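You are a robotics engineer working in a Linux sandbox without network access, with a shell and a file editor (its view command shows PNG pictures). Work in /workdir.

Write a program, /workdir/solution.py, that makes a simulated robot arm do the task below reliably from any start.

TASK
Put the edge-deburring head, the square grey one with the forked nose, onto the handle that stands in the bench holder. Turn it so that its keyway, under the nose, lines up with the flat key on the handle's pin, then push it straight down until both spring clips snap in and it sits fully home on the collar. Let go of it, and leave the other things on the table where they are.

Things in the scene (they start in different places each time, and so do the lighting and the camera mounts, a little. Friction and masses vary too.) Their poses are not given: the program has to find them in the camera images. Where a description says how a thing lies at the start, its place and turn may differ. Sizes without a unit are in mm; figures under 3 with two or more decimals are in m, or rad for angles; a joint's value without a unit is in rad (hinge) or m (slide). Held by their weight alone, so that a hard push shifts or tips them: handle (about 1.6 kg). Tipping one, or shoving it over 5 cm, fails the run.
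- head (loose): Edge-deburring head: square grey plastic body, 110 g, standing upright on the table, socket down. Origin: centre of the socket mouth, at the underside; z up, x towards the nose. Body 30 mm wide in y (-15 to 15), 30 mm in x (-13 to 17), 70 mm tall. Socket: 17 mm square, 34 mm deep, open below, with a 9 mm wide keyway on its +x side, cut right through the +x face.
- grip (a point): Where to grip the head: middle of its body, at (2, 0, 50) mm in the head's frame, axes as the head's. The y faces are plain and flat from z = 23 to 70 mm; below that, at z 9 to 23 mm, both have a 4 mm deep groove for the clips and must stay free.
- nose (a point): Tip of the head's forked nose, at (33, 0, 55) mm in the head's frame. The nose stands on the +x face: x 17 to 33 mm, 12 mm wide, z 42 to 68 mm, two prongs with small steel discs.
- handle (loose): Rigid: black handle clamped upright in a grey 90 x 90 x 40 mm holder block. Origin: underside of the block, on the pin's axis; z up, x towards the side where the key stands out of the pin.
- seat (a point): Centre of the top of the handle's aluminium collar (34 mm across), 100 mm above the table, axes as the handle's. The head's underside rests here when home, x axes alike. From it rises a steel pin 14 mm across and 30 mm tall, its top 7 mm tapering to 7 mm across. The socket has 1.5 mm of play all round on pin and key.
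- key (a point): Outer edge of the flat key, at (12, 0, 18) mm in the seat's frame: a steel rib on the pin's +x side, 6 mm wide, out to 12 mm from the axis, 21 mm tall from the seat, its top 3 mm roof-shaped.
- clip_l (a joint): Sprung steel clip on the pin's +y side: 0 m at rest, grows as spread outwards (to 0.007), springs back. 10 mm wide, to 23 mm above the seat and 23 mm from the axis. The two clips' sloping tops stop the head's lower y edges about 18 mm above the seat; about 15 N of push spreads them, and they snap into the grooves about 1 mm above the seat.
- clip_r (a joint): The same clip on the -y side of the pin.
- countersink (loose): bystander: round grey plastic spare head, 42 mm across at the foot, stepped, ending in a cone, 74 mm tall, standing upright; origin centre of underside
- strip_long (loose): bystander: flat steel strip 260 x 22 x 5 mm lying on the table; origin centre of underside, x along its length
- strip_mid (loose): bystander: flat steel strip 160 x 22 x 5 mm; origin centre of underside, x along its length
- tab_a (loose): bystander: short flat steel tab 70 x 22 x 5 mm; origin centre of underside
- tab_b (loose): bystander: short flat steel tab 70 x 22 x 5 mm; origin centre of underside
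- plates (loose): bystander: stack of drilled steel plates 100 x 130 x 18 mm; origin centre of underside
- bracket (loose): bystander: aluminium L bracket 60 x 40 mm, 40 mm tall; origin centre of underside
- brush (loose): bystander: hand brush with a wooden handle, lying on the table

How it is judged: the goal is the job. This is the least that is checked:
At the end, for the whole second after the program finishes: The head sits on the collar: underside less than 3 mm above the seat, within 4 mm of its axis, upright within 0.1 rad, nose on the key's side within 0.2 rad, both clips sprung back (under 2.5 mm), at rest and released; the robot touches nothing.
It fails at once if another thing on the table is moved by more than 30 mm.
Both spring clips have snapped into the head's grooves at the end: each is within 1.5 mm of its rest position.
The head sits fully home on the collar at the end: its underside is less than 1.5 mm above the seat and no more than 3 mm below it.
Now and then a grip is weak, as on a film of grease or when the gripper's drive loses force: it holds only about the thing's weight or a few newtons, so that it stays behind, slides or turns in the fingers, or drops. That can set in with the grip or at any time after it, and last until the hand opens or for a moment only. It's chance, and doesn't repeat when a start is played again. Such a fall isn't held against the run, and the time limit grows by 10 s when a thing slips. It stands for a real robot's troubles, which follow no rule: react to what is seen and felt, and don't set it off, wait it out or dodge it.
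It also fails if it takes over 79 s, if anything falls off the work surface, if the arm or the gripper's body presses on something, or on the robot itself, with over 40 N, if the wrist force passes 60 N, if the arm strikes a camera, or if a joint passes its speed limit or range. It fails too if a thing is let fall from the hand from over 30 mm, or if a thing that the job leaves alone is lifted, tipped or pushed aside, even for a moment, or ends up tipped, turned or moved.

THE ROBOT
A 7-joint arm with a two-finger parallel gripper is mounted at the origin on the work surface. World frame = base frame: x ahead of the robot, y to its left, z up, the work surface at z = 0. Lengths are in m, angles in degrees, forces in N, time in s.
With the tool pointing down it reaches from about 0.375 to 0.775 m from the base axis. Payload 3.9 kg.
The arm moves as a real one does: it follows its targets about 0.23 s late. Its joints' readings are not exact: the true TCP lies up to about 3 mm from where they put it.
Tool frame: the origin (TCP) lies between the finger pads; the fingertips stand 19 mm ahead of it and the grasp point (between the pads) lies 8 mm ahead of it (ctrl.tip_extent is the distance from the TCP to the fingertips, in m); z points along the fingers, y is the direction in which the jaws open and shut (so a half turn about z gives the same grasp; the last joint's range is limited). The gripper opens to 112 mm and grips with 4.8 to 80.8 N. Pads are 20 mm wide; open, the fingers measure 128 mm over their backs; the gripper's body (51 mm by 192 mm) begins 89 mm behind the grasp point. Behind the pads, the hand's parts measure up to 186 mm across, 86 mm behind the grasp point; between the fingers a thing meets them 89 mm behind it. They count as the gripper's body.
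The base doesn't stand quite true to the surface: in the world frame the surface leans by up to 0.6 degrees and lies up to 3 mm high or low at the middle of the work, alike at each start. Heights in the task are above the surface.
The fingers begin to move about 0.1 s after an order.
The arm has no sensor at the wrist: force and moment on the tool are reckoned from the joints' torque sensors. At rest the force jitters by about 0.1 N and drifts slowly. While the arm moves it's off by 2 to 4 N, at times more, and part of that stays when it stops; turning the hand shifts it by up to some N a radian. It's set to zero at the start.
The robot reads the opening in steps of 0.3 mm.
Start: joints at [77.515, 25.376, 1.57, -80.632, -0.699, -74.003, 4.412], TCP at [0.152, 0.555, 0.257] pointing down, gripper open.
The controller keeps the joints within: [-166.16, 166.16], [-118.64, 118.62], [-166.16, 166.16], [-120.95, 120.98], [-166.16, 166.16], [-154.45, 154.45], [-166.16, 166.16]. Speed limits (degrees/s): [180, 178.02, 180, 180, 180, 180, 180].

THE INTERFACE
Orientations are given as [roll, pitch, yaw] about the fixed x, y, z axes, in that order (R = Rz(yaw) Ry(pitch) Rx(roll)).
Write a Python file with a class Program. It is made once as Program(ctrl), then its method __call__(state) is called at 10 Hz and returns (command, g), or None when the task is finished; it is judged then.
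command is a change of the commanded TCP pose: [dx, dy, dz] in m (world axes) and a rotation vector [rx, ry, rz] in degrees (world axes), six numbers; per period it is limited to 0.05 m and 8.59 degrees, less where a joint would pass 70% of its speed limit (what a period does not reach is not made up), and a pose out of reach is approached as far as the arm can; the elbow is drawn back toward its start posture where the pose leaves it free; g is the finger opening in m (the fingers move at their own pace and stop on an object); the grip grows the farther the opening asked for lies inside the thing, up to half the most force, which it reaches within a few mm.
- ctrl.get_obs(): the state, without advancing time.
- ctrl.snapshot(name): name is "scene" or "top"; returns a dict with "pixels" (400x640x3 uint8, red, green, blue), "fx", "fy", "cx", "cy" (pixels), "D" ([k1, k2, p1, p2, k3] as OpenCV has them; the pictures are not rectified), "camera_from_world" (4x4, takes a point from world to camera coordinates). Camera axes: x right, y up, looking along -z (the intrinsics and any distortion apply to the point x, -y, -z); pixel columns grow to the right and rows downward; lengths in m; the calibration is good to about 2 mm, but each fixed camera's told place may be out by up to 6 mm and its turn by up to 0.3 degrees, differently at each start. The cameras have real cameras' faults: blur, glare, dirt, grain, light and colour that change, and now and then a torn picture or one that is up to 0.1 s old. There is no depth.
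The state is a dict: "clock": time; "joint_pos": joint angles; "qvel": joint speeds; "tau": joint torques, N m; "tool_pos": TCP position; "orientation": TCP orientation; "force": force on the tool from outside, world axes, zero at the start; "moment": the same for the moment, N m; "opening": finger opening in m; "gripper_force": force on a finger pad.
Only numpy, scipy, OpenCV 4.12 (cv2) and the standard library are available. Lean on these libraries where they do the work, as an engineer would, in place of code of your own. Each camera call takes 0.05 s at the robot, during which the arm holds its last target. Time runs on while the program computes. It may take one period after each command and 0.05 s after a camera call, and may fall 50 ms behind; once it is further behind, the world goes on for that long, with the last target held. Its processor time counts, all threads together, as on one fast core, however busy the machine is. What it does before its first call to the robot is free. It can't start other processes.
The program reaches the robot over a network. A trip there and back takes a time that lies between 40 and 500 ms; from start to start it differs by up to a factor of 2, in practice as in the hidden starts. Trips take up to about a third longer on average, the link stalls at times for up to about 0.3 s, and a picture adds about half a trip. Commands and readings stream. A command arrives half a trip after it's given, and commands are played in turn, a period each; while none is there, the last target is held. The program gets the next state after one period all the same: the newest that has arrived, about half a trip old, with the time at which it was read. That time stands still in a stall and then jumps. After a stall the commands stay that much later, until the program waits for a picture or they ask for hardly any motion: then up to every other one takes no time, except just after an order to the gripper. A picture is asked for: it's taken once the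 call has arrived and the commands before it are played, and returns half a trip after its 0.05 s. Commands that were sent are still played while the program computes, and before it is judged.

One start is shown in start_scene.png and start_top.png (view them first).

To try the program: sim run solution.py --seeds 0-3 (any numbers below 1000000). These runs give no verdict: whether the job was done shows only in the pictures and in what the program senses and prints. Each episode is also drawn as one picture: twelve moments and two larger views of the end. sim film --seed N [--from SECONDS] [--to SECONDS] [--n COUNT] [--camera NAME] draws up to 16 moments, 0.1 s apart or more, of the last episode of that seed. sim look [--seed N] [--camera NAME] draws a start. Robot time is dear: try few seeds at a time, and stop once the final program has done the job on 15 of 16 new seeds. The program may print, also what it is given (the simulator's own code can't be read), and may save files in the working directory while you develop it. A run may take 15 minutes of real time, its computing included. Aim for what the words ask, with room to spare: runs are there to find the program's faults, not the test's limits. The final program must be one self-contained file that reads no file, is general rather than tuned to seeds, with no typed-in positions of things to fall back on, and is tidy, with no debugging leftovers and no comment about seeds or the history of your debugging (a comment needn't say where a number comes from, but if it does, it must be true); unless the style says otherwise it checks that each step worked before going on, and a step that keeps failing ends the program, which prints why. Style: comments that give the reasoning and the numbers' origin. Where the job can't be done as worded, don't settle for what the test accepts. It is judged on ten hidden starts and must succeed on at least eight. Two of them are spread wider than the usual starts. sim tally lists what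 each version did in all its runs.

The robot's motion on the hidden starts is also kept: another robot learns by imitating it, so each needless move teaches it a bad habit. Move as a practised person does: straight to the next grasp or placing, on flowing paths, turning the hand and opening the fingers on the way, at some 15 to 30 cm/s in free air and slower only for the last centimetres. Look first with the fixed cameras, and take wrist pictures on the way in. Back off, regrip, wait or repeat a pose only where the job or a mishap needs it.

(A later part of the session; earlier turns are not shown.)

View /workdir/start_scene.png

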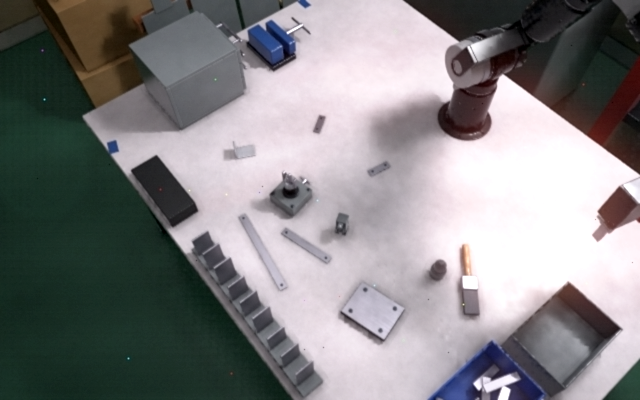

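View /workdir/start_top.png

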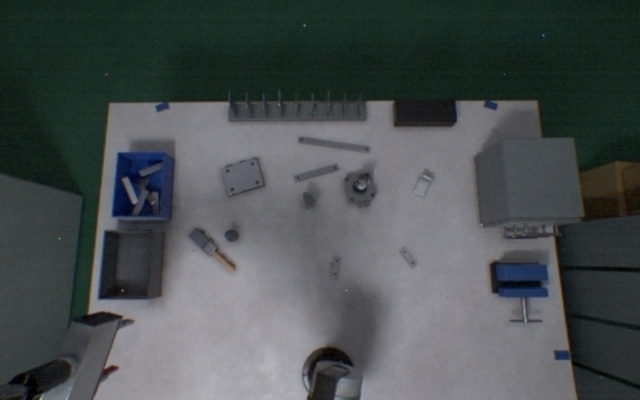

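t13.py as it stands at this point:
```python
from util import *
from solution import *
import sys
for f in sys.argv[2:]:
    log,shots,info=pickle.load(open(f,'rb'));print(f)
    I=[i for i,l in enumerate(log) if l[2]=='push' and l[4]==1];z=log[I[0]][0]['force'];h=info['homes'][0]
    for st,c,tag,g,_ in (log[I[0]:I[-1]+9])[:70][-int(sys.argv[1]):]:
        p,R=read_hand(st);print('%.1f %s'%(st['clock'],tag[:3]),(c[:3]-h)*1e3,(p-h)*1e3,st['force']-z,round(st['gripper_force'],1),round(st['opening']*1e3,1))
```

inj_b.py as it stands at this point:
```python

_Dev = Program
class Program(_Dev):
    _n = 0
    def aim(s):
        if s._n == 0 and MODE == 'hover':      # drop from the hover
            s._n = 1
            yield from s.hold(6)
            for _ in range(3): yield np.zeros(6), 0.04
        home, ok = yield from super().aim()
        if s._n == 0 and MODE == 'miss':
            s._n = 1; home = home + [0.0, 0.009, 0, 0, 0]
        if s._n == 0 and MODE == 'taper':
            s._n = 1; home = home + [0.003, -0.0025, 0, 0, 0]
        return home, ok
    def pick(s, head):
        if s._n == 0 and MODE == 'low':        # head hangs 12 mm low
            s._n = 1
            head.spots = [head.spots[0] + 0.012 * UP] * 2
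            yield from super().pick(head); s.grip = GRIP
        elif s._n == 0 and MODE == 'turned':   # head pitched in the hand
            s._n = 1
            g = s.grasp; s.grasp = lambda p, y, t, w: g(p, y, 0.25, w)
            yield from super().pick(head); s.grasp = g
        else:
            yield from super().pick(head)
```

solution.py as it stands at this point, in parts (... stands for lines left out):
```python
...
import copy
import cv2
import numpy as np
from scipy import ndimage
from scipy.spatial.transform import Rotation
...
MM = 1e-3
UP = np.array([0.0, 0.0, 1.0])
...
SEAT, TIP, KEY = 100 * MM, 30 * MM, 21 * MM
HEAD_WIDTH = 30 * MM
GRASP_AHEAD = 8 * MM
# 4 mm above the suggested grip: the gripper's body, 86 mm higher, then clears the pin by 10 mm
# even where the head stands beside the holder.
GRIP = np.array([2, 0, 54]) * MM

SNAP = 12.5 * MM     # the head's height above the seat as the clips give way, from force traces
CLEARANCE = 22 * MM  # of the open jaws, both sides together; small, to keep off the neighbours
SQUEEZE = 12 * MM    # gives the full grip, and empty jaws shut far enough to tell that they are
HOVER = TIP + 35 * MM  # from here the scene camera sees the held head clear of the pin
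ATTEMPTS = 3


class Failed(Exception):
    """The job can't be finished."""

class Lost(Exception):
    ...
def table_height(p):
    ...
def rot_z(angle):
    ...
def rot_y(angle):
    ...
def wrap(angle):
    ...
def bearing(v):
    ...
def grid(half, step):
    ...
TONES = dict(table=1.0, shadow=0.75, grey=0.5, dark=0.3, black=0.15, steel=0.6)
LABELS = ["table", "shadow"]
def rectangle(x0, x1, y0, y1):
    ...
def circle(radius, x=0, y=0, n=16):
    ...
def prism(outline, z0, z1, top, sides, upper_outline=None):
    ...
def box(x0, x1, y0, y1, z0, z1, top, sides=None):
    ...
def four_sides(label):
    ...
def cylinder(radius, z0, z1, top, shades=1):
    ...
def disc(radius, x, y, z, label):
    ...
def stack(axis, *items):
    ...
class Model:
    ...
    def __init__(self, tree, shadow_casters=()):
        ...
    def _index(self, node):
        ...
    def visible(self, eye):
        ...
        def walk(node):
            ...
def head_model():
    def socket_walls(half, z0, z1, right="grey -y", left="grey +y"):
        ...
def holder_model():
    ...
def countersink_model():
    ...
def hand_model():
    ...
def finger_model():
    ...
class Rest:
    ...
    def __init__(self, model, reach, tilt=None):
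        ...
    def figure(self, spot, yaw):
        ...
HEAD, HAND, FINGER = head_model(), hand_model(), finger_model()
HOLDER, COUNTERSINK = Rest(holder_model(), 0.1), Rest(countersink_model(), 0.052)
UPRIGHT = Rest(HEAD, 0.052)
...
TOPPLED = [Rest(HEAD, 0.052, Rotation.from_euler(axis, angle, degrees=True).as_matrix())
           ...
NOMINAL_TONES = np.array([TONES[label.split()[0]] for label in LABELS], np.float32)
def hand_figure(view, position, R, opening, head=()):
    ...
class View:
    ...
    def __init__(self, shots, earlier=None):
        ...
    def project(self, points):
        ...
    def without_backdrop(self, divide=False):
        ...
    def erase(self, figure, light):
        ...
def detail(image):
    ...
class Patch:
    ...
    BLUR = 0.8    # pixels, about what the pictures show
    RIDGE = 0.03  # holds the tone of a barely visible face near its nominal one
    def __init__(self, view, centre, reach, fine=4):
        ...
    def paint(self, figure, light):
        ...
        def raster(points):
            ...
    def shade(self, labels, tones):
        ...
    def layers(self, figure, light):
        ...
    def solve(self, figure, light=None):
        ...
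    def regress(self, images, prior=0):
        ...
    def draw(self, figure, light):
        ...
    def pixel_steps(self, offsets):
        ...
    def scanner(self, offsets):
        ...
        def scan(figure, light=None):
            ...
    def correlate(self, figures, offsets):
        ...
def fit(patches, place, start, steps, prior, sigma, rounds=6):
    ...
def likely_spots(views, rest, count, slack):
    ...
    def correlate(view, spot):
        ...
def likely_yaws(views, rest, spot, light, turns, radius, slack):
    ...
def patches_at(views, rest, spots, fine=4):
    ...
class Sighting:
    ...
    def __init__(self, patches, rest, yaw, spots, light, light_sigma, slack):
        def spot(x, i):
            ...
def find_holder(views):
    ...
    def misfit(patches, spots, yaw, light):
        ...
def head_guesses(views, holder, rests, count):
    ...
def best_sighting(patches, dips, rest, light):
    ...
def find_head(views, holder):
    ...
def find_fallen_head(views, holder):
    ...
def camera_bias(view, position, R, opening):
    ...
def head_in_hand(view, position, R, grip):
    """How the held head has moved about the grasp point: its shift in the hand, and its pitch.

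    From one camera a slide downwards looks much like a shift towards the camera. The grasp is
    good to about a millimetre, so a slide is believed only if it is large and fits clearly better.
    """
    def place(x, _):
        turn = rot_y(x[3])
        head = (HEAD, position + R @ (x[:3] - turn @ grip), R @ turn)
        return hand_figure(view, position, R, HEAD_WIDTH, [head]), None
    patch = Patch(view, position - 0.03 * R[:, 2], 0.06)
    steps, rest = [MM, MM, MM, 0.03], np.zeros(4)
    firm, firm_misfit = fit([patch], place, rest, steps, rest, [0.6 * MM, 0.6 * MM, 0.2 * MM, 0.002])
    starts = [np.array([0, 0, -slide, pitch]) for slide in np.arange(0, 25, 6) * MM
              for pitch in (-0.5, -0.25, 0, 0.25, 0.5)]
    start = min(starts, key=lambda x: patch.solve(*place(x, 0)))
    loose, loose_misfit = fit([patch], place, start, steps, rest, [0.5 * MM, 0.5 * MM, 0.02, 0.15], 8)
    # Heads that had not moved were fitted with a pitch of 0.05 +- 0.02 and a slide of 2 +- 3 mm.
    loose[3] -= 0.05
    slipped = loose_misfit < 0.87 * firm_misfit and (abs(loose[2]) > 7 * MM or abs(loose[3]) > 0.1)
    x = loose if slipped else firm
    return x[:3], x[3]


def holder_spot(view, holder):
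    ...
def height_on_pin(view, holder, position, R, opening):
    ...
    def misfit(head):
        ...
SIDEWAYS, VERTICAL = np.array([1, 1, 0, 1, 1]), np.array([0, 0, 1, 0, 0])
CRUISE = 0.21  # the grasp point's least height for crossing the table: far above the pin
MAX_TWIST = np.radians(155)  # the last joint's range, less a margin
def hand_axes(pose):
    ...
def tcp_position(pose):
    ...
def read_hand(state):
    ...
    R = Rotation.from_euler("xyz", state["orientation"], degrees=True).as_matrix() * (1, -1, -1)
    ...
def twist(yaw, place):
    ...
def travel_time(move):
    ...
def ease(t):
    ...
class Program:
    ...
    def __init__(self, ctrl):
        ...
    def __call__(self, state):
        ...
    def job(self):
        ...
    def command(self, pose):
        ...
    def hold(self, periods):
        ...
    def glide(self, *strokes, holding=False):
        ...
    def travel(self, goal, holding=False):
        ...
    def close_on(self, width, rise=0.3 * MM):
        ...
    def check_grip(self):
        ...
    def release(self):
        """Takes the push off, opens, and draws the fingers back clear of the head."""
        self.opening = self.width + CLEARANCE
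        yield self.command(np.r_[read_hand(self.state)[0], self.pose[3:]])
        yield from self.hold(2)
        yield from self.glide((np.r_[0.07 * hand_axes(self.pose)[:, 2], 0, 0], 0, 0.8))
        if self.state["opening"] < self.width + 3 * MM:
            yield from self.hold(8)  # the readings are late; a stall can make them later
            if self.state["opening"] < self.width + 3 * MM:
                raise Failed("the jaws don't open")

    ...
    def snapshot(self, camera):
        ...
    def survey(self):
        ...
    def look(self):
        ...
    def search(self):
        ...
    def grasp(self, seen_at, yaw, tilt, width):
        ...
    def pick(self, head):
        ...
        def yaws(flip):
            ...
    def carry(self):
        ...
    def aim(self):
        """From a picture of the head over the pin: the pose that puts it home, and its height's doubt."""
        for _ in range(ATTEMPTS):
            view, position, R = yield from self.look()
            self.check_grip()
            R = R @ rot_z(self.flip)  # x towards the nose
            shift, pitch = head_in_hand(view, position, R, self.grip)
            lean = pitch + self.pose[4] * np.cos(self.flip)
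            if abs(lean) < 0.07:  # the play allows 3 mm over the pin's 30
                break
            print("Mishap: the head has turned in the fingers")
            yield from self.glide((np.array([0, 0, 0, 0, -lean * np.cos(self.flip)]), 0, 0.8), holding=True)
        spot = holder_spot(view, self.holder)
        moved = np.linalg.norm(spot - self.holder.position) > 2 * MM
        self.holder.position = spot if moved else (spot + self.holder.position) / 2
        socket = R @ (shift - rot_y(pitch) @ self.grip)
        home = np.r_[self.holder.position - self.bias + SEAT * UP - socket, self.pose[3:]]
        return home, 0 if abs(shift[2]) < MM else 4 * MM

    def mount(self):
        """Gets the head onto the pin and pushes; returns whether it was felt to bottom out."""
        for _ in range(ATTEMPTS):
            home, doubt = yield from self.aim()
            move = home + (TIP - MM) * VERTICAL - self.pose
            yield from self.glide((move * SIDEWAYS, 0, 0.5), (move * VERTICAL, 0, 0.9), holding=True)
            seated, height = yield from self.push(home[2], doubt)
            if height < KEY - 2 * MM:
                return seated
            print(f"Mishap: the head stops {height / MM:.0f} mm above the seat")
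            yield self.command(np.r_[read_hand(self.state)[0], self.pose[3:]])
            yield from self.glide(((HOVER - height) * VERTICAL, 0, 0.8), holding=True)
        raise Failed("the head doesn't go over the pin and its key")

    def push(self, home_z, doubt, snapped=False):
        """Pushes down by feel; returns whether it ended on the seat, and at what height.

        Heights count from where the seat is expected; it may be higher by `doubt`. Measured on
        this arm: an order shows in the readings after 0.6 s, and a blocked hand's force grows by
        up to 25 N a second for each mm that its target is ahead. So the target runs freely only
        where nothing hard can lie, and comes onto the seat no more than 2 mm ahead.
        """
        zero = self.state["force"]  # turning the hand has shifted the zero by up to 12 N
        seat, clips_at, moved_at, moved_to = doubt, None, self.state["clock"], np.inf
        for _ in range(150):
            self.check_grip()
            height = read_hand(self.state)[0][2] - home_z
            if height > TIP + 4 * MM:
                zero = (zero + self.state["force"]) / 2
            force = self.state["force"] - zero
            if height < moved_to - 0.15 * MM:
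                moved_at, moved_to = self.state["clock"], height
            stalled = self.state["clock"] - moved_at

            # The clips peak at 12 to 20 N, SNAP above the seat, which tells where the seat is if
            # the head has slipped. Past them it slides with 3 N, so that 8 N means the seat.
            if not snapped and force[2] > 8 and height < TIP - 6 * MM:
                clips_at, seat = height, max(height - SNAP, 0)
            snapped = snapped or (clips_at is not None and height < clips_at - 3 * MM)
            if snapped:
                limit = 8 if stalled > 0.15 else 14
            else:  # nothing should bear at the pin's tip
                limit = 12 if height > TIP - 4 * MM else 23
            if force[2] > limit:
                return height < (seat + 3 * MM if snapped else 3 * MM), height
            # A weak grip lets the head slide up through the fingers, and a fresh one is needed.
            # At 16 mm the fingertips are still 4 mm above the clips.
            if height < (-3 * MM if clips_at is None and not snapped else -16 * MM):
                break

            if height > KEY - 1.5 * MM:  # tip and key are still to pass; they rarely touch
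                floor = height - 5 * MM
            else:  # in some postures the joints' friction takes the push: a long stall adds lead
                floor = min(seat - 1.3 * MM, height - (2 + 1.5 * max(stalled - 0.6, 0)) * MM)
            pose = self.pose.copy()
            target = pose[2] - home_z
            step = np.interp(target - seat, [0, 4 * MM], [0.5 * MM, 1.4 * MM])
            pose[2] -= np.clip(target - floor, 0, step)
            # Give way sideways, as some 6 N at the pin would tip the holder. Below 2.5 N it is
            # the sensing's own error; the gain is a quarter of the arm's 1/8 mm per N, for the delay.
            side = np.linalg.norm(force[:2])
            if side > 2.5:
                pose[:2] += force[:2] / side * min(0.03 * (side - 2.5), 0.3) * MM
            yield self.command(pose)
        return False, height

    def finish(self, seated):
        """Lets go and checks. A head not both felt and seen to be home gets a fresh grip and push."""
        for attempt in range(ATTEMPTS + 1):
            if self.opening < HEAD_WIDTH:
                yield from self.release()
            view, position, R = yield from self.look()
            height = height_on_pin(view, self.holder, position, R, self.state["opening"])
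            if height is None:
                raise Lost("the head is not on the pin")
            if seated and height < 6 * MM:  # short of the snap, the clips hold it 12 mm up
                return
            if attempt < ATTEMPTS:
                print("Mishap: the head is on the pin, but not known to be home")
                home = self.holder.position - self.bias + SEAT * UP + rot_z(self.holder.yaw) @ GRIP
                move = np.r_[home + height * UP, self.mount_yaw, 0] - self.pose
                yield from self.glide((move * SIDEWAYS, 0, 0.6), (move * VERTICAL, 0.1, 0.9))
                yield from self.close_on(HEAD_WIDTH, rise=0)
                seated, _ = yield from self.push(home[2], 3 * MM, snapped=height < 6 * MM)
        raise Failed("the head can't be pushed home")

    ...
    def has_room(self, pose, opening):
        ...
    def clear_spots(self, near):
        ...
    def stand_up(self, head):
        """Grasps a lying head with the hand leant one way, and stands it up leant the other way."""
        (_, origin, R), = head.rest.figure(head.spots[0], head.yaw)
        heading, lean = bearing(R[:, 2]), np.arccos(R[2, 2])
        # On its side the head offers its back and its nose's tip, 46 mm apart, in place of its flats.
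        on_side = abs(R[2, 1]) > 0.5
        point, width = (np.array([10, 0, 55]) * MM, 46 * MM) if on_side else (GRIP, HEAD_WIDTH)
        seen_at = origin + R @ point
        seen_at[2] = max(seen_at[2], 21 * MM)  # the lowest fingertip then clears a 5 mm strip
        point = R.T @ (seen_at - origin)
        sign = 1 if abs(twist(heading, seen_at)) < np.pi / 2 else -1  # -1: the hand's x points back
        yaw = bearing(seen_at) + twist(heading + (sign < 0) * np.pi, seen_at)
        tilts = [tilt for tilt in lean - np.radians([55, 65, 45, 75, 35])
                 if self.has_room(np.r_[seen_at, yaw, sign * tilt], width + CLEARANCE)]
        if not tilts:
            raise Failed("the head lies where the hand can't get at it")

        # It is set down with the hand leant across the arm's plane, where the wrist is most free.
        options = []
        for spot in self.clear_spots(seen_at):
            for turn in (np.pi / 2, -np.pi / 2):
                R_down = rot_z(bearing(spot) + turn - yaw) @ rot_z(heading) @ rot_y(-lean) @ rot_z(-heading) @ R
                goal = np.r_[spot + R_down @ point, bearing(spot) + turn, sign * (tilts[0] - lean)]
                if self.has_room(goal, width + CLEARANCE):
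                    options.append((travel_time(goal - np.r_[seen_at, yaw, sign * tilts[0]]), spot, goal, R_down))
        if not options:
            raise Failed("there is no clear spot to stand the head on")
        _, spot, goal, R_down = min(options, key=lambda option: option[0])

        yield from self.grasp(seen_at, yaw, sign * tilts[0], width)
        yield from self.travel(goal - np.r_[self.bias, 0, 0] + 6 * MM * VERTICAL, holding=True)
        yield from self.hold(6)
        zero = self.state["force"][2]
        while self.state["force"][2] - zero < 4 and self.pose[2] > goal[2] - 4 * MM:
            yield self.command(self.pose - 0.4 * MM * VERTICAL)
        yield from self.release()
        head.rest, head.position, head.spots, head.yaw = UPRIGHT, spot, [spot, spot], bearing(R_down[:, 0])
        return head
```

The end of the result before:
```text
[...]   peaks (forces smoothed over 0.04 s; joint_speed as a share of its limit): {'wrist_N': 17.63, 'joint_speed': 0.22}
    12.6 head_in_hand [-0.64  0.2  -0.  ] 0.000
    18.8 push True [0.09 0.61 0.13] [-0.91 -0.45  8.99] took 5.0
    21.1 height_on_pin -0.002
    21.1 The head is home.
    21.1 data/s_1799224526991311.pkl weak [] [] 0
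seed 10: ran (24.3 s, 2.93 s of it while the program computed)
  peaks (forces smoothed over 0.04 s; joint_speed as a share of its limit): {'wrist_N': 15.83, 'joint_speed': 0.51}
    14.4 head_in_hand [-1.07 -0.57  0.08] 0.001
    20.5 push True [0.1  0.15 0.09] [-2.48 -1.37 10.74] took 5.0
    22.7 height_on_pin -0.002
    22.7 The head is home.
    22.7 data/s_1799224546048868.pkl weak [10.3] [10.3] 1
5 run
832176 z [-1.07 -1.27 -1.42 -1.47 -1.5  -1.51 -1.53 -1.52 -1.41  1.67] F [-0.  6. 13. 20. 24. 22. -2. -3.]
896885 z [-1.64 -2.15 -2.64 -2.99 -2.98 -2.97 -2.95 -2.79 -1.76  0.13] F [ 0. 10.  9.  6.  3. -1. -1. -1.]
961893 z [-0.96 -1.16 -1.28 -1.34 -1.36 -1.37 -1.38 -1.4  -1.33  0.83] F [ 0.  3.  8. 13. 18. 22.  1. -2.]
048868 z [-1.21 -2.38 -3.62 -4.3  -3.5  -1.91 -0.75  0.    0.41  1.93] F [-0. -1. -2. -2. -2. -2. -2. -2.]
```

```bash
cd /workdir; python3 t13.py 20 data/s_1799224526832176.pkl data/s_1799224526896885.pkl; python3 t13.py 45 data/s_1799224526961893.pkl
```

```text
data/s_1799224526832176.pkl
17.3 pus [ 0.05 -0.07  2.55] [ 0.52  0.4  13.65] [ 1.06 -1.77  4.53] 40.4 29.9
17.4 pus [ 0.05 -0.07  1.55] [ 0.68  0.37 12.83] [ 0.67 -1.16 11.28] 40.4 29.9
17.5 pus [ 0.05 -0.07  0.7 ] [ 0.98 -0.04 12.42] [-1.01 -1.2  19.08] 40.4 29.9
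17.6 pus [ 0.05 -0.07  0.04] [ 0.69  0.37 10.52] [ 1.23 -1.19  1.86] 40.4 29.9
17.7 pus [ 0.05 -0.07 -0.47] [0.57 0.4  8.24] [ 1.49 -1.69  1.45] 40.4 29.9
17.8 pus [ 0.07 -0.08 -0.97] [0.51 0.36 6.15] [ 1.99 -2.34  2.07] 40.4 29.9
17.9 pus [ 0.07 -0.09 -1.3 ] [0.36 0.26 4.35] [ 1.46 -2.23  2.39] 40.4 29.9
18.0 pus [ 0.08 -0.1  -1.3 ] [0.25 0.22 2.95] [ 1.64 -2.38  2.89] 40.4 29.9
18.1 pus [ 0.09 -0.11 -1.3 ] [0.22 0.19 1.92] [ 1.72 -2.36  2.93] 40.4 29.9
18.2 pus [ 0.12 -0.14 -1.3 ] [0.12 0.29 0.98] [ 2.58 -2.88  1.47] 40.4 29.9
18.3 pus [ 0.14 -0.16 -1.59] [0.08 0.25 0.41] [ 2.09 -2.38  1.07] 40.4 29.9
18.4 pus [ 0.14 -0.16 -1.93] [0.13 0.23 0.07] [ 0.54 -1.81  8.71] 40.4 29.9
18.5  [0.18 0.22 0.03] [0.18 0.22 0.03] [-2.01 -0.23 16.5 ] 40.4 29.9
18.6  [0.18 0.22 0.03] [0.26 0.22 0.  ] [-4.23  0.96 23.96] 40.4 29.9
18.7  [0.18 0.22 0.03] [ 0.34  0.21 -0.02] [-6.24  2.31 30.72] 40.4 29.9
18.8  [0.18 0.22 3.04] [ 0.42  0.19 -0.05] [-8.49  3.53 38.29] 40.4 29.9
18.9  [ 0.18  0.22 10.97] [ 0.43  0.19 -0.08] [-8.49  4.04 42.73] 40.4 29.9
19.0  [ 0.18  0.22 22.18] [-0.07  0.8  -1.3 ] [0.6  0.33 0.7 ] 0.0 35.6
19.1  [ 0.18  0.22 35.03] [-0.11  1.21 -1.56] [ 0.97 -0.26  1.71] 0.0 47.3
19.2  [ 0.18  0.22 47.88] [-0.1   0.78 -1.56] [ 0.84 -0.21  1.9 ] 0.0 51.5
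data/s_1799224526896885.pkl
19.0 pus [0.   0.   0.63] [ 0.75  0.15 12.82] [ 0.08 -0.2  11.23] 40.1 29.9
19.1 pus [ 0.    0.   -0.01] [ 1.12 -0.26 12.25] [-1.44  0.33 12.42] 40.1 29.9
19.2 pus [ 0.    0.   -0.51] [ 0.61  0.29 10.63] [0.27 0.14 1.87] 40.1 29.9
19.3 pus [ 0.    0.   -1.01] [0.55 0.48 8.47] [ 0.19 -0.91  1.7 ] 40.1 29.9
19.4 pus [ 0.   0.  -1.3] [0.43 0.34 6.26] [-0.03 -0.78  1.62] 40.1 29.9
19.5 pus [ 0.   0.  -1.3] [0.27 0.32 4.35] [-0.57 -0.3   1.42] 40.1 29.9
19.6 pus [ 0.   0.  -1.3] [0.19 0.28 2.92] [-0.13 -0.49  1.8 ] 40.1 29.9
19.7 pus [ 0.   0.  -1.3] [0.17 0.28 1.89] [-0.05 -0.87  1.88] 40.1 29.9
19.8 pus [ 0.   0.  -1.3] [-0.09  0.51  0.98] [-0.41 -0.91  0.71] 40.1 29.9
19.9 pus [ 0.    0.   -1.57] [0.05 0.34 0.43] [-0.4  -0.93  0.16] 40.1 29.9
20.0 pus [ 0.    0.   -1.89] [0.15 0.23 0.11] [-1.03 -0.37  6.11] 40.1 29.9
20.1 pus [ 0.    0.   -1.93] [0.27 0.18 0.07] [-2.46  0.38 11.05] 40.1 29.9
20.2  [0.42 0.13 0.05] [0.42 0.13 0.05] [-2.77  0.51 15.61] 40.1 29.9
20.3  [0.42 0.13 0.05] [0.5  0.09 0.02] [-4.14  0.93 19.92] 40.1 29.9
20.4  [0.42 0.13 0.05] [0.67 0.   0.01] [-3.99  1.21 23.91] 40.1 29.9
20.5  [0.42 0.13 3.06] [ 0.74 -0.02 -0.02] [-5.8   2.58 29.57] 40.1 29.9
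20.6  [ 0.42  0.13 10.99] [ 0.87 -0.08 -0.03] [-5.86  2.79 32.53] 40.1 29.9
20.7  [ 0.42  0.13 22.2 ] [ 1.01 -0.12 -0.06] [-6.33  2.79 36.59] 40.1 29.9
20.8  [ 0.42  0.13 35.05] [ 0.64  0.   -1.25] [-1.   -0.96 -0.6 ] 0.0 34.8
20.9  [ 0.42  0.13 47.9 ] [ 0.5   0.38 -1.5 ] [-0.79 -1.24  0.79] 0.0 45.5
data/s_1799224526961893.pkl
18.2 pus [ 0.    0.   10.32] [ 0.18  0.3  18.28] [-0.16 -0.72 -0.45] 18.2 29.9
18.3 pus [0.   0.   8.92] [ 0.29  0.16 17.49] [ 0.43 -1.38 -0.37] 18.2 29.9
18.4 pus [0.   0.   7.52] [ 0.36  0.12 16.79] [ 0.03 -0.97  2.15] 18.2 29.9
18.5 pus [0.   0.   6.12] [ 0.44  0.18 15.93] [ 0.31 -1.02  2.23] 18.2 29.9
18.6 pus [0.   0.   4.72] [ 0.41  0.18 14.89] [ 0.21 -1.08  2.65] 18.2 29.9
18.7 pus [0.   0.   3.32] [ 0.37  0.18 13.63] [ 0.35 -0.88  3.06] 18.2 29.9
18.8 pus [0.   0.   2.08] [ 0.38  0.2  12.47] [ 0.73 -0.76  2.92] 18.2 29.9
18.9 pus [0.   0.   1.11] [ 0.39  0.22 11.44] [ 0.94 -0.66  2.33] 18.2 29.9
19.0 pus [0.   0.   0.36] [ 0.36  0.29 10.28] [0.84 0.06 3.78] 40.4 29.9
19.1 pus [ 0.    0.   -0.22] [0.4  0.23 9.23] [ 0.86 -0.07  4.68] 40.4 29.9
19.2 pus [ 0.    0.   -0.72] [0.43 0.18 8.18] [0.5  0.13 4.84] 40.4 29.9
19.3 pus [ 0.    0.   -1.22] [0.47 0.09 7.26] [-0.16  0.18 10.51] 40.4 29.9
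19.4 pus [ 0.   0.  -1.3] [ 0.77 -0.34  6.9 ] [-1.12  0.26 12.4 ] 40.4 29.9
19.5 pus [ 0.   0.  -1.3] [0.23 0.34 4.41] [-0.53 -0.59  2.12] 40.4 29.9
19.6 pus [ 0.   0.  -1.3] [0.2  0.33 2.65] [ 0.12 -0.01  1.55] 40.4 29.9
19.7 pus [ 0.   0.  -1.3] [0.19 0.32 1.5 ] [ 0.51 -0.27  1.69] 40.4 29.9
19.8 pus [ 0.    0.   -1.48] [0.17 0.31 0.52] [0.27 0.04 1.32] 40.4 29.9
19.9 pus [ 0.    0.   -1.98] [ 0.16  0.31 -0.09] [ 0.22 -0.08  1.56] 40.4 29.9
20.0 pus [ 0.    0.   -2.48] [ 0.15  0.32 -0.5 ] [ 0.35 -0.14  1.49] 40.4 29.9
20.1 pus [ 0.    0.   -2.81] [ 0.14  0.32 -0.81] [ 0.1  -0.01  1.52] 40.4 29.9
20.2 pus [ 0.    0.   -3.13] [ 0.11  0.34 -1.13] [0.01 0.02 1.4 ] 40.4 29.9
20.3 pus [ 0.    0.   -3.45] [ 0.08  0.35 -1.45] [0.25 0.2  1.85] 40.4 29.9
20.4 pus [ 0.    0.   -3.75] [ 0.06  0.37 -1.75] [0.16 0.1  1.69] 40.4 29.9
20.5 pus [ 0.    0.   -4.18] [ 0.02  0.37 -2.18] [ 0.33 -0.17  1.83] 40.4 29.9
20.6 pus [ 0.    0.   -4.57] [-0.01  0.38 -2.57] [ 0.4  -0.4   1.76] 40.4 29.9
20.7 pus [ 0.    0.   -4.99] [-0.02  0.37 -2.99] [ 0.41 -0.65  1.85] 40.4 29.9
20.8 pus [ 0.    0.   -5.35] [-0.05  0.36 -3.35] [ 0.15 -0.43  1.67] 40.4 29.9
20.9 pus [ 0.    0.   -5.72] [-0.07  0.36 -3.72] [ 0.31 -0.46  1.75] 40.4 29.9
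21.0 pus [ 0.    0.   -6.01] [-0.08  0.36 -4.01] [ 0.44 -0.47  1.35] 40.4 29.9
21.1 pus [ 0.    0.   -6.51] [-0.44  0.69 -4.67] [ 0.26  0.21 -0.42] 40.4 29.9
21.2 pus [ 0.    0.   -6.88] [-0.31  0.56 -4.88] [ 0.37 -0.27 -0.57] 40.4 29.9
21.3 pus [ 0.    0.   -7.09] [-0.19  0.47 -5.09] [-0.    0.17 -0.2 ] 40.4 29.9
21.4 pus [ 0.    0.   -7.09] [-0.08  0.37 -4.89] [-0.36  0.21 -0.5 ] 40.4 29.9
21.5 pus [ 0.    0.   -7.09] [-0.03  0.31 -4.96] [-0.66  0.07 -0.5 ] 40.4 29.9
21.6 pus [ 0.    0.   -7.16] [-0.    0.27 -5.16] [-1.15  0.02  1.14] 40.4 29.9
21.7 pus [ 0.    0.   -7.23] [-0.01  0.25 -5.23] [-1.85  0.63  5.04] 40.4 29.9
21.8 pus [-0.03  0.01 -7.27] [-0.01  0.24 -5.27] [-2.76  0.98  8.4 ] 40.4 29.9
21.9 pus [-0.07  0.02 -7.28] [-0.01  0.23 -5.28] [-3.17  1.19  9.62] 40.4 29.9
22.0  [-0.01  0.23 -5.28] [-0.01  0.23 -5.28] [-3.35  1.29 10.2 ] 40.4 29.9
22.1  [-0.01  0.23 -5.28] [-0.02  0.24 -5.29] [-3.2   1.34 10.69] 40.4 29.9
22.2  [-0.01  0.23 -5.28] [-0.02  0.23 -5.29] [-3.43  1.32 11.07] 40.4 29.9
22.3  [-0.01  0.23 -2.28] [-0.02  0.23 -5.3 ] [-3.54  1.48 11.48] 40.4 29.9
22.4  [-0.01  0.23  5.65] [-0.02  0.23 -5.3 ] [-3.6   1.41 11.61] 40.4 29.9
22.5  [-0.01  0.23 16.86] [ 0.59  0.27 -5.54] [-0.23  0.18  0.74] 0.0 34.1
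22.6  [-0.01  0.23 29.72] [ 0.74  0.53 -5.62] [-0.35  0.34  0.43] 0.0 45.2
```

```bash
cd /workdir; cat > inj_c.py <<'E'

_Dev = Program
class Program(_Dev):
    def carry(s):
        r=[]
        for d in (3,2,1.5,1.0,0.7,0.4):
            s.opening=HEAD_WIDTH-d*MM
            yield from s.hold(9); r.append((d,round(s.state['gripper_force'],1),round(s.state['opening']*1e3,1)))
        print(r)
        s.opening=HEAD_WIDTH-0.7*MM
        yield from s.hold(6); z=s.state['force'][2]; F=[]
        for k in range(34):
            yield s.command(s.pose-(0.4*MM if k<26 else 0)*VERTICAL); F.append((s.state['force'][2]-z,read_hand(s.state)[0][2]*1e3))
            if F[-1][0]>35: break
        print(s.state['gripper_force'],np.array(F).T.round(1))
        s.opening=.05
        yield from s.glide((0.06*VERTICAL,0,1))
        raise Failed('x')
E
cat solution.py dev_tail.py inj_c.py > inj.py; sim run inj.py --seeds 25,24,21 | grep -v -e printed: -e drawn -e find_ -e camera_b
```

```text
seed 25: ran (19.74 s, 3.16 s of it while the program computed)
  peaks (forces smoothed over 0.04 s; joint_speed as a share of its limit): {'wrist_N': 51.97, 'joint_speed': 0.14}
    14.3 [(3, 40.4, 29.9), (2, 40.4, 29.9), (1.5, 40.4, 29.9), (1.0, 35.7, 29.9), (0.7, 25.1, 29.9), (0.4, 14.3, 29.9)]
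    17.1 24.94964987039566 [[-0.2 -0.2 -0.2  0.1 -0.1 -0.   0.   0.2  0.1 -0.1 -0.3 -0.2 -0.2 -0.3  5.9 15.2 16.6 18.2 22.1 28.9 32.8 37.9]
     [57.6 57.7 57.7 57.7 57.6 57.4 57.3 57.2 57.1 57.  56.9 56.8 56.6 55.7 54.7 54.6 54.6 54.6 54.5 54.4 54.4 54.4]]
    18.1 Giving up: x
    18.1 data/s_1799224606116556.pkl weak [] [] 0
seed 24: ran (19.92 s, 1.85 s of it while the program computed)
  peaks (forces smoothed over 0.04 s; joint_speed as a share of its limit): {'wrist_N': 47.93, 'joint_speed': 0.13}
    13.9 [(3, 40.1, 29.9), (2, 40.1, 29.9), (1.5, 40.1, 29.9), (1.0, 37.7, 29.9), (0.7, 28.1, 29.9), (0.4, 18.9, 30.2)]
    17.2 26.84303641319275 [[-0.   0.   0.  -0.1 -0.2 -0.  -0.2  0.1  0.  -0.1  0.   0.1  0.  -0.   0.2  0.1  4.2 10.7 11.6 12.  20.9 22.  22.3 31.5 32.6 32.  40.3]
     [57.6 57.6 57.6 57.6 57.6 57.6 57.5 57.4 57.3 57.2 57.1 56.9 56.8 56.7 56.4 55.3 54.1 54.  54.  54.  54.  54.  54.  53.9 53.9 53.9 53.9]]
    18.2 Giving up: x
    18.2 data/s_1799224606298047.pkl weak [] [] 0
seed 21: ran (21.24 s, 2.37 s of it while the program computed)
  peaks (forces smoothed over 0.04 s; joint_speed as a share of its limit): {'wrist_N': 50.98, 'joint_speed': 0.18}
    15.2 [(3, 40.4, 29.9), (2, 40.4, 29.9), (1.5, 40.4, 29.9), (1.0, 35.7, 29.9), (0.7, 25.0, 29.9), (0.4, 14.3, 29.9)]
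    18.5 24.887479841709137 [[ 0.1 -0.   0.1  0.   0.1 -0.   0.   0.3  0.2  0.4  0.3  0.4  0.5  0.6  0.6 -0.2  0.1 10.5 11.  12.1 17.  22.7 22.9 23.9 33.3 33.6 39.9]
     [57.6 57.7 57.6 57.6 57.6 57.6 57.5 57.4 57.3 57.1 57.  56.9 56.8 56.7 56.2 55.1 54.  53.8 53.8 53.8 53.8 53.7 53.7 53.7 53.7 53.7 53.7]]
    19.5 Giving up: x
    19.5 data/s_1799224606201096.pkl weak [] [] 0
3 run
```

```bash
cd /workdir; sed -i 's/for d in (3,2,1.5,1.0,0.7,0.4)/for d in (0.4,)/; s/HEAD_WIDTH-0.7\*MM/HEAD_WIDTH-0.4*MM/; s/range(34)/range(40)/; s/k<26/k<30/; s/>35:/>42:/' inj_c.py
cat solution.py dev_tail.py inj_c.py > inj.py; sim run inj.py --seeds 25,20,28,29 | grep -v -e printed: -e drawn -e find_ -e camera_b
```

```text
seed 25: ran (15.77 s, 1.88 s of it while the program computed)
  peaks (forces smoothed over 0.04 s; joint_speed as a share of its limit): {'wrist_N': 31.74, 'joint_speed': 0.14}
    8.5 [(0.4, 14.7, 29.9)]
    13.2 14.286672323942184 [[-0.2 -0.3 -0.5 -0.7  1.5  4.6  8.1 11.5 12.6 12.9 13.9 13.9 14.7 14.2 12.9 14.  15.1 13.5 14.7 15.6 13.8 13.4 14.8 15.2 14.  13.5 13.2 14.4 12.8 11.7 11.6 11.2 11.6 11.8 11.4 11.6 14.  13.2 12.5
      13.3]
     [55.2 55.2 55.2 55.2 55.2 55.2 55.2 55.1 55.1 55.  54.8 54.7 54.5 54.3 54.1 54.  53.8 53.6 53.5 53.3 53.2 53.  52.8 52.7 52.5 52.3 52.2 52.1 51.9 51.2 50.8 50.4 50.  49.6 49.3 49.2 49.1 49.1 49.1
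      49.1]]
    14.2 Giving up: x
    14.2 data/s_1799224639064264.pkl weak [] [] 0
seed 20: ran (17.12 s, 1.92 s of it while the program computed)
  peaks (forces smoothed over 0.04 s; joint_speed as a share of its limit): {'wrist_N': 32.67, 'joint_speed': 0.26}
    9.9 [(0.4, 15.1, 29.9)]
    14.5 14.145112037658691 [[-0.3 -0.4 -0.8 -0.9  0.4  3.9  7.6 12.5 16.3 14.3 15.2 13.7 15.  14.7 13.7 14.4 14.9 13.  13.  14.3 14.4 13.4 15.2 16.  14.2 14.  14.8 13.6 13.5 13.9 13.9 14.3 14.6 13.9 14.6 16.1 16.1 15.8 15.5
      15.7]
     [55.3 55.3 55.3 55.3 55.3 55.3 55.3 55.2 55.2 55.1 55.  54.8 54.6 54.4 54.2 54.  53.8 53.6 53.4 53.3 53.1 52.9 52.7 52.6 52.4 52.2 52.1 51.7 51.1 50.7 50.3 49.9 49.5 49.1 48.8 48.6 48.6 48.6 48.6
      48.6]]
    15.5 Giving up: x
    15.5 data/s_1799224639360951.pkl weak [] [] 0
seed 28: ran (17.25 s, 3.69 s of it while the program computed)
  peaks (forces smoothed over 0.04 s; joint_speed as a share of its limit): {'wrist_N': 31.66, 'joint_speed': 0.58}
    10.1 [(0.4, 15.3, 29.9)]
    14.7 14.200081676244736 [[-0.1 -0.1 -0.  -0.3  0.1  0.1 -0.2  0.3  0.2  7.4  9.1 11.8 15.  18.7 22.7 26.9 30.2 30.9 31.1 30.4 31.2 30.  30.4 30.7 30.4 31.  30.7 31.  31.4 30.5 31.7 31.7 31.2 31.9 32.2 33.  33.1 32.9 33.3
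      33. ]
     [57.4 57.3 57.3 57.3 57.2 56.9 56.5 56.2 55.8 55.5 55.5 55.5 55.5 55.5 55.4 55.4 55.4 55.2 55.  54.6 54.3 53.9 53.5 53.1 52.8 52.4 52.  51.7 51.3 50.9 50.6 50.2 49.9 49.5 49.3 49.2 49.2 49.2 49.1
      49.1]]
    15.7 Giving up: x
    15.7 data/s_1799224639294507.pkl weak [] [] 0
seed 29: ran (16.31 s, 1.85 s of it while the program computed)
  peaks (forces smoothed over 0.04 s; joint_speed as a share of its limit): {'wrist_N': 31.02, 'joint_speed': 0.26}
    8.9 [(0.4, 14.3, 29.9)]
    13.6 14.386275708675385 [[ 0.1  0.3  0.   0.1  0.1  0.3  0.3  0.1  0.1  0.2  0.4  0.6  0.5  0.5  0.5 17.4 19.3 24.9 27.6 29.8 29.6 29.  29.5 30.  29.4 29.2 29.3 29.3 29.3 29.4 29.2 29.4 29.8 29.6 30.  30.1 32.  32.1 32.3
      32.3]
     [57.6 57.6 57.6 57.6 57.6 57.6 57.6 57.6 57.6 57.6 57.6 57.6 57.6 56.7 55.8 55.6 55.6 55.6 55.6 55.3 54.9 54.5 54.1 53.7 53.3 52.9 52.5 52.1 51.7 51.3 51.  50.6 50.1 49.7 49.3 49.  49.  49.  49.
      49. ]]
    14.6 Giving up: x
    14.6 data/s_1799224639474379.pkl weak [] [] 0
4 run
```

```bash
cd /workdir; python3 - <<'E'
s=open('solution.py').read()
def rep(a,b):
    global s
    assert s.count(a)==1,a
    s=s.replace(a,b)
a=s.index('    def push(self');b=s.index("    def finish(self")
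s=s[:a]+'''    def push(self, home_z, snapped=False, squeeze=LIGHT_SQUEEZE):
        """Pushes down by feel; returns whether it ended on the seat, and at what height.

        Heights count from where the seat is expected. Measured on this arm: an order shows in the
        readings after 0.6 s, and a blocked hand's force grows by up to 80 N a second. Watching
        the force is too slow to stay under 60 N, so the grip is eased to act as a slip clutch.
        """
        zero = self.state["force"]  # turning the hand has shifted the zero by up to 12 N
        seat, clips_at, moved_at, moved_to = 0.0, None, self.state["clock"], np.inf
        seated = False
        for _ in range(120):
            self.check_grip()
            position = read_hand(self.state)[0]
            height = position[2] - home_z
            if height > TIP + 8 * MM:
                zero = (zero + self.state["force"]) / 2
            else:  # by the time this order arrives, the head is over the pin and can't fall off
                self.opening = HEAD_WIDTH - squeeze
            force = self.state["force"] - zero
            if height < moved_to - 0.15 * MM:
                moved_at, moved_to = self.state["clock"], height
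            stalled = self.state["clock"] - moved_at

            # The clips peak at 12 to 20 N, SNAP above the seat, which tells where the seat is if
            # the head has slipped. Past them it slides with 3 N, so a stall at 8 N is the seat.
            if not snapped and force[2] > 8 and height < TIP - 6 * MM:
                clips_at, seat = height, height - SNAP
            snapped = snapped or (clips_at is not None and height < clips_at - 3 * MM)
            if snapped:
                limit = 8 if stalled > 0.15 else 14
            else:  # nothing should bear at the pin's tip
                limit = 12 if height > TIP - 4 * MM else 28
            if force[2] > limit:
                seated = height < (seat if snapped else 0) + 4 * MM
                break
            # A weak grip lets the head slide up through the fingers, and a fresh one is needed.
            # At 14 mm below home the fingertips are still 6 mm above the clips.
            if height < (-14 * MM if snapped or clips_at is not None else -2 * MM):
                break

            # Steadily to just below the seat, and from there on creeping, a little ahead of the
            # readings. In some postures the joints' friction takes the push: a stall adds lead.
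            floor = min(seat - 1.3 * MM, height - (2.5 + 1.5 * max(stalled - 0.6, 0)) * MM)
            pose = self.pose.copy()
            target = pose[2] - home_z
            speed = np.interp(target, [seat, seat + 4 * MM], [0.6 * MM, 1.2 * MM])  # per period
            pose[2] -= np.clip(target - max(floor, -16 * MM), 0, speed)
            # Give way sideways, as some 6 N at the pin would tip the holder. Up to 2.5 N may be
            # the sensing's own error; the gain is a quarter of the arm's 1/8 mm per N, for the delay.
            side = np.linalg.norm(force[:2])
            if side > 2.5:
                pose[:2] += force[:2] / side * min(0.03 * (side - 2.5), 0.3) * MM
            yield self.command(pose)
        # Taking the push off: to where the hand is, unless it is still under way.
        lowest = position[2] if stalled > 0.05 or not seated else self.pose[2]
        yield self.command(np.r_[position[:2], lowest, self.pose[3:]])
        return seated, height

'''.replace('''        # Taking the push off: to where the hand is, unless it is still under way.
        lowest = position[2] if stalled > 0.05 or not seated else self.pose[2]
        yield self.command(np.r_[position[:2], lowest, self.pose[3:]])
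''','''        yield self.command(np.r_[position, self.pose[3:]])  # takes the push off
''')+s[b:]
rep('''        home = np.r_[self.holder.position - self.bias + SEAT * UP - socket, self.pose[3:]]
        return home, 0 if abs(shift[2]) < MM else 4 * MM''','''        return np.r_[self.holder.position - self.bias + SEAT * UP - socket, self.pose[3:]]''')
rep('"""From a picture of the head over the pin: the pose that puts it home, and its height\'s doubt."""','"""The pose that puts the head home, from a picture of the head held over the pin."""')
rep("home, doubt = yield","home = yield")
rep("self.push(home[2], doubt)","self.push(home[2])")
rep("move = home + (TIP - MM) * VERTICAL - self.pose","move = home + (TIP + 2 * MM) * VERTICAL - self.pose")
rep("(move * VERTICAL, 0, 0.9), holding=True)","(move * VERTICAL, 0, 0.8), holding=True)")
rep('''            yield self.command(np.r_[read_hand(self.state)[0], self.pose[3:]])
            yield from self.glide(((HOVER''','''            self.opening = HEAD_WIDTH - SQUEEZE
            yield from self.glide(((HOVER''')
rep("                seated, _ = yield from self.push(home[2], 3 * MM, snapped=height < 6 * MM)",
"                # A firmer grip each time, in case the pads are simply more slippery than measured.\n                seated, _ = yield from self.push(home[2], height < 6 * MM, LIGHT_SQUEEZE * (1 + attempt / 4))")
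rep('''        """Takes the push off, opens, and draws the fingers back clear of the head."""
        self.opening = self.width + CLEARANCE
        yield self.command(np.r_[read_hand(self.state)[0], self.pose[3:]])
''','''        """Opens, and draws the fingers back clear of the head."""
        self.opening = self.width + CLEARANCE
''')
a=s.index("        yield from self.travel(goal - np.r_[self.bias, 0, 0] + 6");b=s.index("        yield from self.release()\n        head.rest")
s=s[:a]+'''        # Let go 3 mm up: that covers the error of this grasp, and is too little to topple it.
        yield from self.travel(goal - np.r_[self.bias, 0, 0] + 3 * MM * VERTICAL, holding=True)
        yield from self.hold(5)
'''+s[b:]
rep("HOVER = TIP","# Measured: the grip is 36 N per mm of squeeze, and the head slides at 2.2 times the grip. So this\n# holds 35 N: ample for the clips, and well short of the wrist's limit.\nLIGHT_SQUEEZE = 0.45 * MM\nHOVER = TIP")
rep("for slide in np.arange(0, 25, 6) * MM","for slide in np.arange(-6, 25, 6) * MM")
open('solution.py','w').write(s)
d=open('inj_b.py').read().replace("home, ok = ","home = ").replace("return home, ok","return home");open('inj_b.py','w').write(d)
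E
cat solution.py dev_tail.py > exp.py; sim run exp.py --seeds 20,25,10,28,29,30,31,32 | grep -v -e printed: -e drawn -e camera_b
```

```text
seed 20: ran (22.91 s, 2.08 s of it while the program computed)
  peaks (forces smoothed over 0.04 s; joint_speed as a share of its limit): {'wrist_N': 38.45, 'joint_speed': 0.39}
    0.9 find_holder <[ 490.13 -155.84] yaw 28.3 d [0.17 0.58] m 0.092 rest 1> True
    0.9 find_head <[446.22 -40.84] yaw -106.4 d [-0.33 -0.76] m 0.075 rest 0> <[498.36 251.71] yaw -4.0 d [ 1.02 -1.08] m 0.051 rest 2> True
    14.7 head_in_hand [ 0.55  0.88 -0.1 ] 0.000
    19.3 push True [ 0.54  0.29 -0.08] [-5.56  4.01 28.01] took 3.7
    21.4 height_on_pin 0.000
    21.4 The head is home.
    21.4 data/s_1799224708839419.pkl weak [] [] 0
seed 25: ran (31.51 s, 3.03 s of it while the program computed)
  peaks (forces smoothed over 0.04 s; joint_speed as a share of its limit): {'wrist_N': 34.76, 'joint_speed': 0.31}
    0.8 find_holder <[ 413.33 -114.44] yaw 22.5 d [ 0.01 -0.67] m 0.087 rest 1> True
    0.8 find_head <[388.05 270.77] yaw -137.1 d [2.47 1.45] m 0.077 rest 0> <[413.19  88.51] yaw 3.5 d [0.71 0.07] m 0.082 rest 2> True
    8.3 Mishap: the jaws are empty
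    12.1 find_fallen_head <[388.42 270.47] yaw -136.4 d [3.46 1.9 ] m 0.081 rest 0>
    23.4 head_in_hand [-0.12  0.29 -0.03] 0.001
    27.9 push True [ 0.06  0.45 -0.1 ] [-4.58  2.14 24.13] took 3.6
    29.9 height_on_pin 0.000
    29.9 The head is home.
    29.9 data/s_1799224708795887.pkl weak [7.7] [8.2] 6
seed 10: ran (22.85 s, 2.65 s of it while the program computed)
  peaks (forces smoothed over 0.04 s; joint_speed as a share of its limit): {'wrist_N': 15.75, 'joint_speed': 0.51}
    1.1 find_holder <[671.29 -77.5 ] yaw 13.8 d [4.74 7.86] m 0.088 rest 1> True
    1.1 find_head <[529.94 216.17] yaw -114.6 d [-0.24 -0.32] m 0.060 rest 0> <[456.58  96.93] yaw 0.8 d [-1.56 -3.36] m 0.086 rest 2> True
    14.3 head_in_hand [-1.29 -0.53  0.1 ] 0.001
    19.1 push True [ 0.1   0.29 -0.69] [-2.21 -0.23  8.98] took 3.9
    21.3 height_on_pin -0.002
    21.3 The head is home.
    21.3 data/s_1799224708989475.pkl weak [] [] 0
seed 28: ran (20.15 s, 2.08 s of it while the program computed)
  peaks (forces smoothed over 0.04 s; joint_speed as a share of its limit): {'wrist_N': 33.36, 'joint_speed': 0.58}
    0.8 find_holder <[ 617.57 -106.5 ] yaw 10.3 d [0.99 4.19] m 0.080 rest 1> True
    0.8 find_head <[406.28 338.37] yaw 173.8 d [ 2.01 -0.28] m 0.077 rest 0> <[444.49 126.82] yaw 1.6 d [ 0.16 -1.97] m 0.078 rest 2> True
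    12.0 head_in_hand [-2.49  0.65  0.08] 0.001
    16.6 push True [ 0.77  0.53 -0.15] [-4.35  0.81 24.58] took 3.7
    18.6 height_on_pin 0.000
    18.6 The head is home.
    18.6 data/s_1799224708780175.pkl weak [] [] 0
seed 29: ran (21.42 s, 3.4 s of it while the program computed)
  peaks (forces smoothed over 0.04 s; joint_speed as a share of its limit): {'wrist_N': 29.81, 'joint_speed': 0.42}
    1.1 find_holder <[436.66 -66.83] yaw 18.5 d [ 6.51 -2.49] m 0.081 rest 1> True
    1.1 find_head <[336.37 255.27] yaw -28.0 d [1.31 1.31] m 0.053 rest 0> <[434.52  57.43] yaw -0.3 d [-1.07 -0.35] m 0.065 rest 2> True
    12.9 head_in_hand [ 0.63  0.94 -0.03] 0.000
    17.7 push True [ 0.47  0.3  -0.06] [-2.18  2.   16.55] took 3.8
    19.8 height_on_pin -0.002
    19.8 The head is home.
    19.8 data/s_1799224728494864.pkl weak [] [] 0
seed 30: ran (21.77 s, 2.88 s of it while the program computed)
  peaks (forces smoothed over 0.04 s; joint_speed as a share of its limit): {'wrist_N': 35.18, 'joint_speed': 0.29}
    1.0 find_holder <[ 497.3  -192.34] yaw 31.5 d [4.76 1.87] m 0.082 rest 1> True
    1.0 find_head <[631.33 186.27] yaw 113.2 d [2.79 2.69] m 0.067 rest 0> <[488.43 254.54] yaw -8.7 d [0.76 1.18] m 0.067 rest 2> True
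    13.3 head_in_hand [-0.98  1.51  0.05] 0.001
    18.0 push True [0.08 0.5  0.12] [-5.08  4.38 23.31] took 3.7
    20.2 height_on_pin 0.000
    20.2 The head is home.
    20.2 data/s_1799224732985103.pkl weak [] [] 0
seed 31: ran (21.98 s, 2.53 s of it while the program computed)
  peaks (forces smoothed over 0.04 s; joint_speed as a share of its limit): {'wrist_N': 34.77, 'joint_speed': 0.31}
    0.8 find_holder <[ 632.28 -325.19] yaw 26.6 d [-6.11 -3.99] m 0.074 rest 1> True
    0.8 find_head <[481.99 228.31] yaw -124.2 d [-4.47 -0.52] m 0.065 rest 0> <[541.36  31.09] yaw -9.4 d [-2.58  0.22] m 0.068 rest 2> True
    13.9 head_in_hand [-0.21  0.24 -0.02] 0.001
    18.5 push True [ 0.48 -0.02  0.16] [-7.41  1.61 19.1 ] took 3.7
    20.5 height_on_pin 0.000
    20.5 The head is home.
    20.5 data/s_1799224732979818.pkl weak [8.3] [8.3] 1
seed 32: ran (20.84 s, 2.24 s of it while the program computed)
  peaks (forces smoothed over 0.04 s; joint_speed as a share of its limit): {'wrist_N': 35.28, 'joint_speed': 0.42}
    0.8 find_holder <[513.38 -51.06] yaw 20.5 d [ -5.71 -13.33] m 0.077 rest 1> True
    0.8 find_head <[628.04  89.97] yaw 159.8 d [1.11 1.16] m 0.061 rest 0> <[543.53 252.74] yaw -0.2 d [-0.87 -1.21] m 0.055 rest 2> True
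    12.8 head_in_hand [ 0.83  0.66 -0.08] 0.000
    17.4 push True [ 0.37  0.74 -0.11] [-6.44  1.55 24.62] took 3.6
    19.3 height_on_pin -0.002
    19.3 The head is home.
    19.3 data/s_1799224745591631.pkl weak [] [] 0
8 run
```

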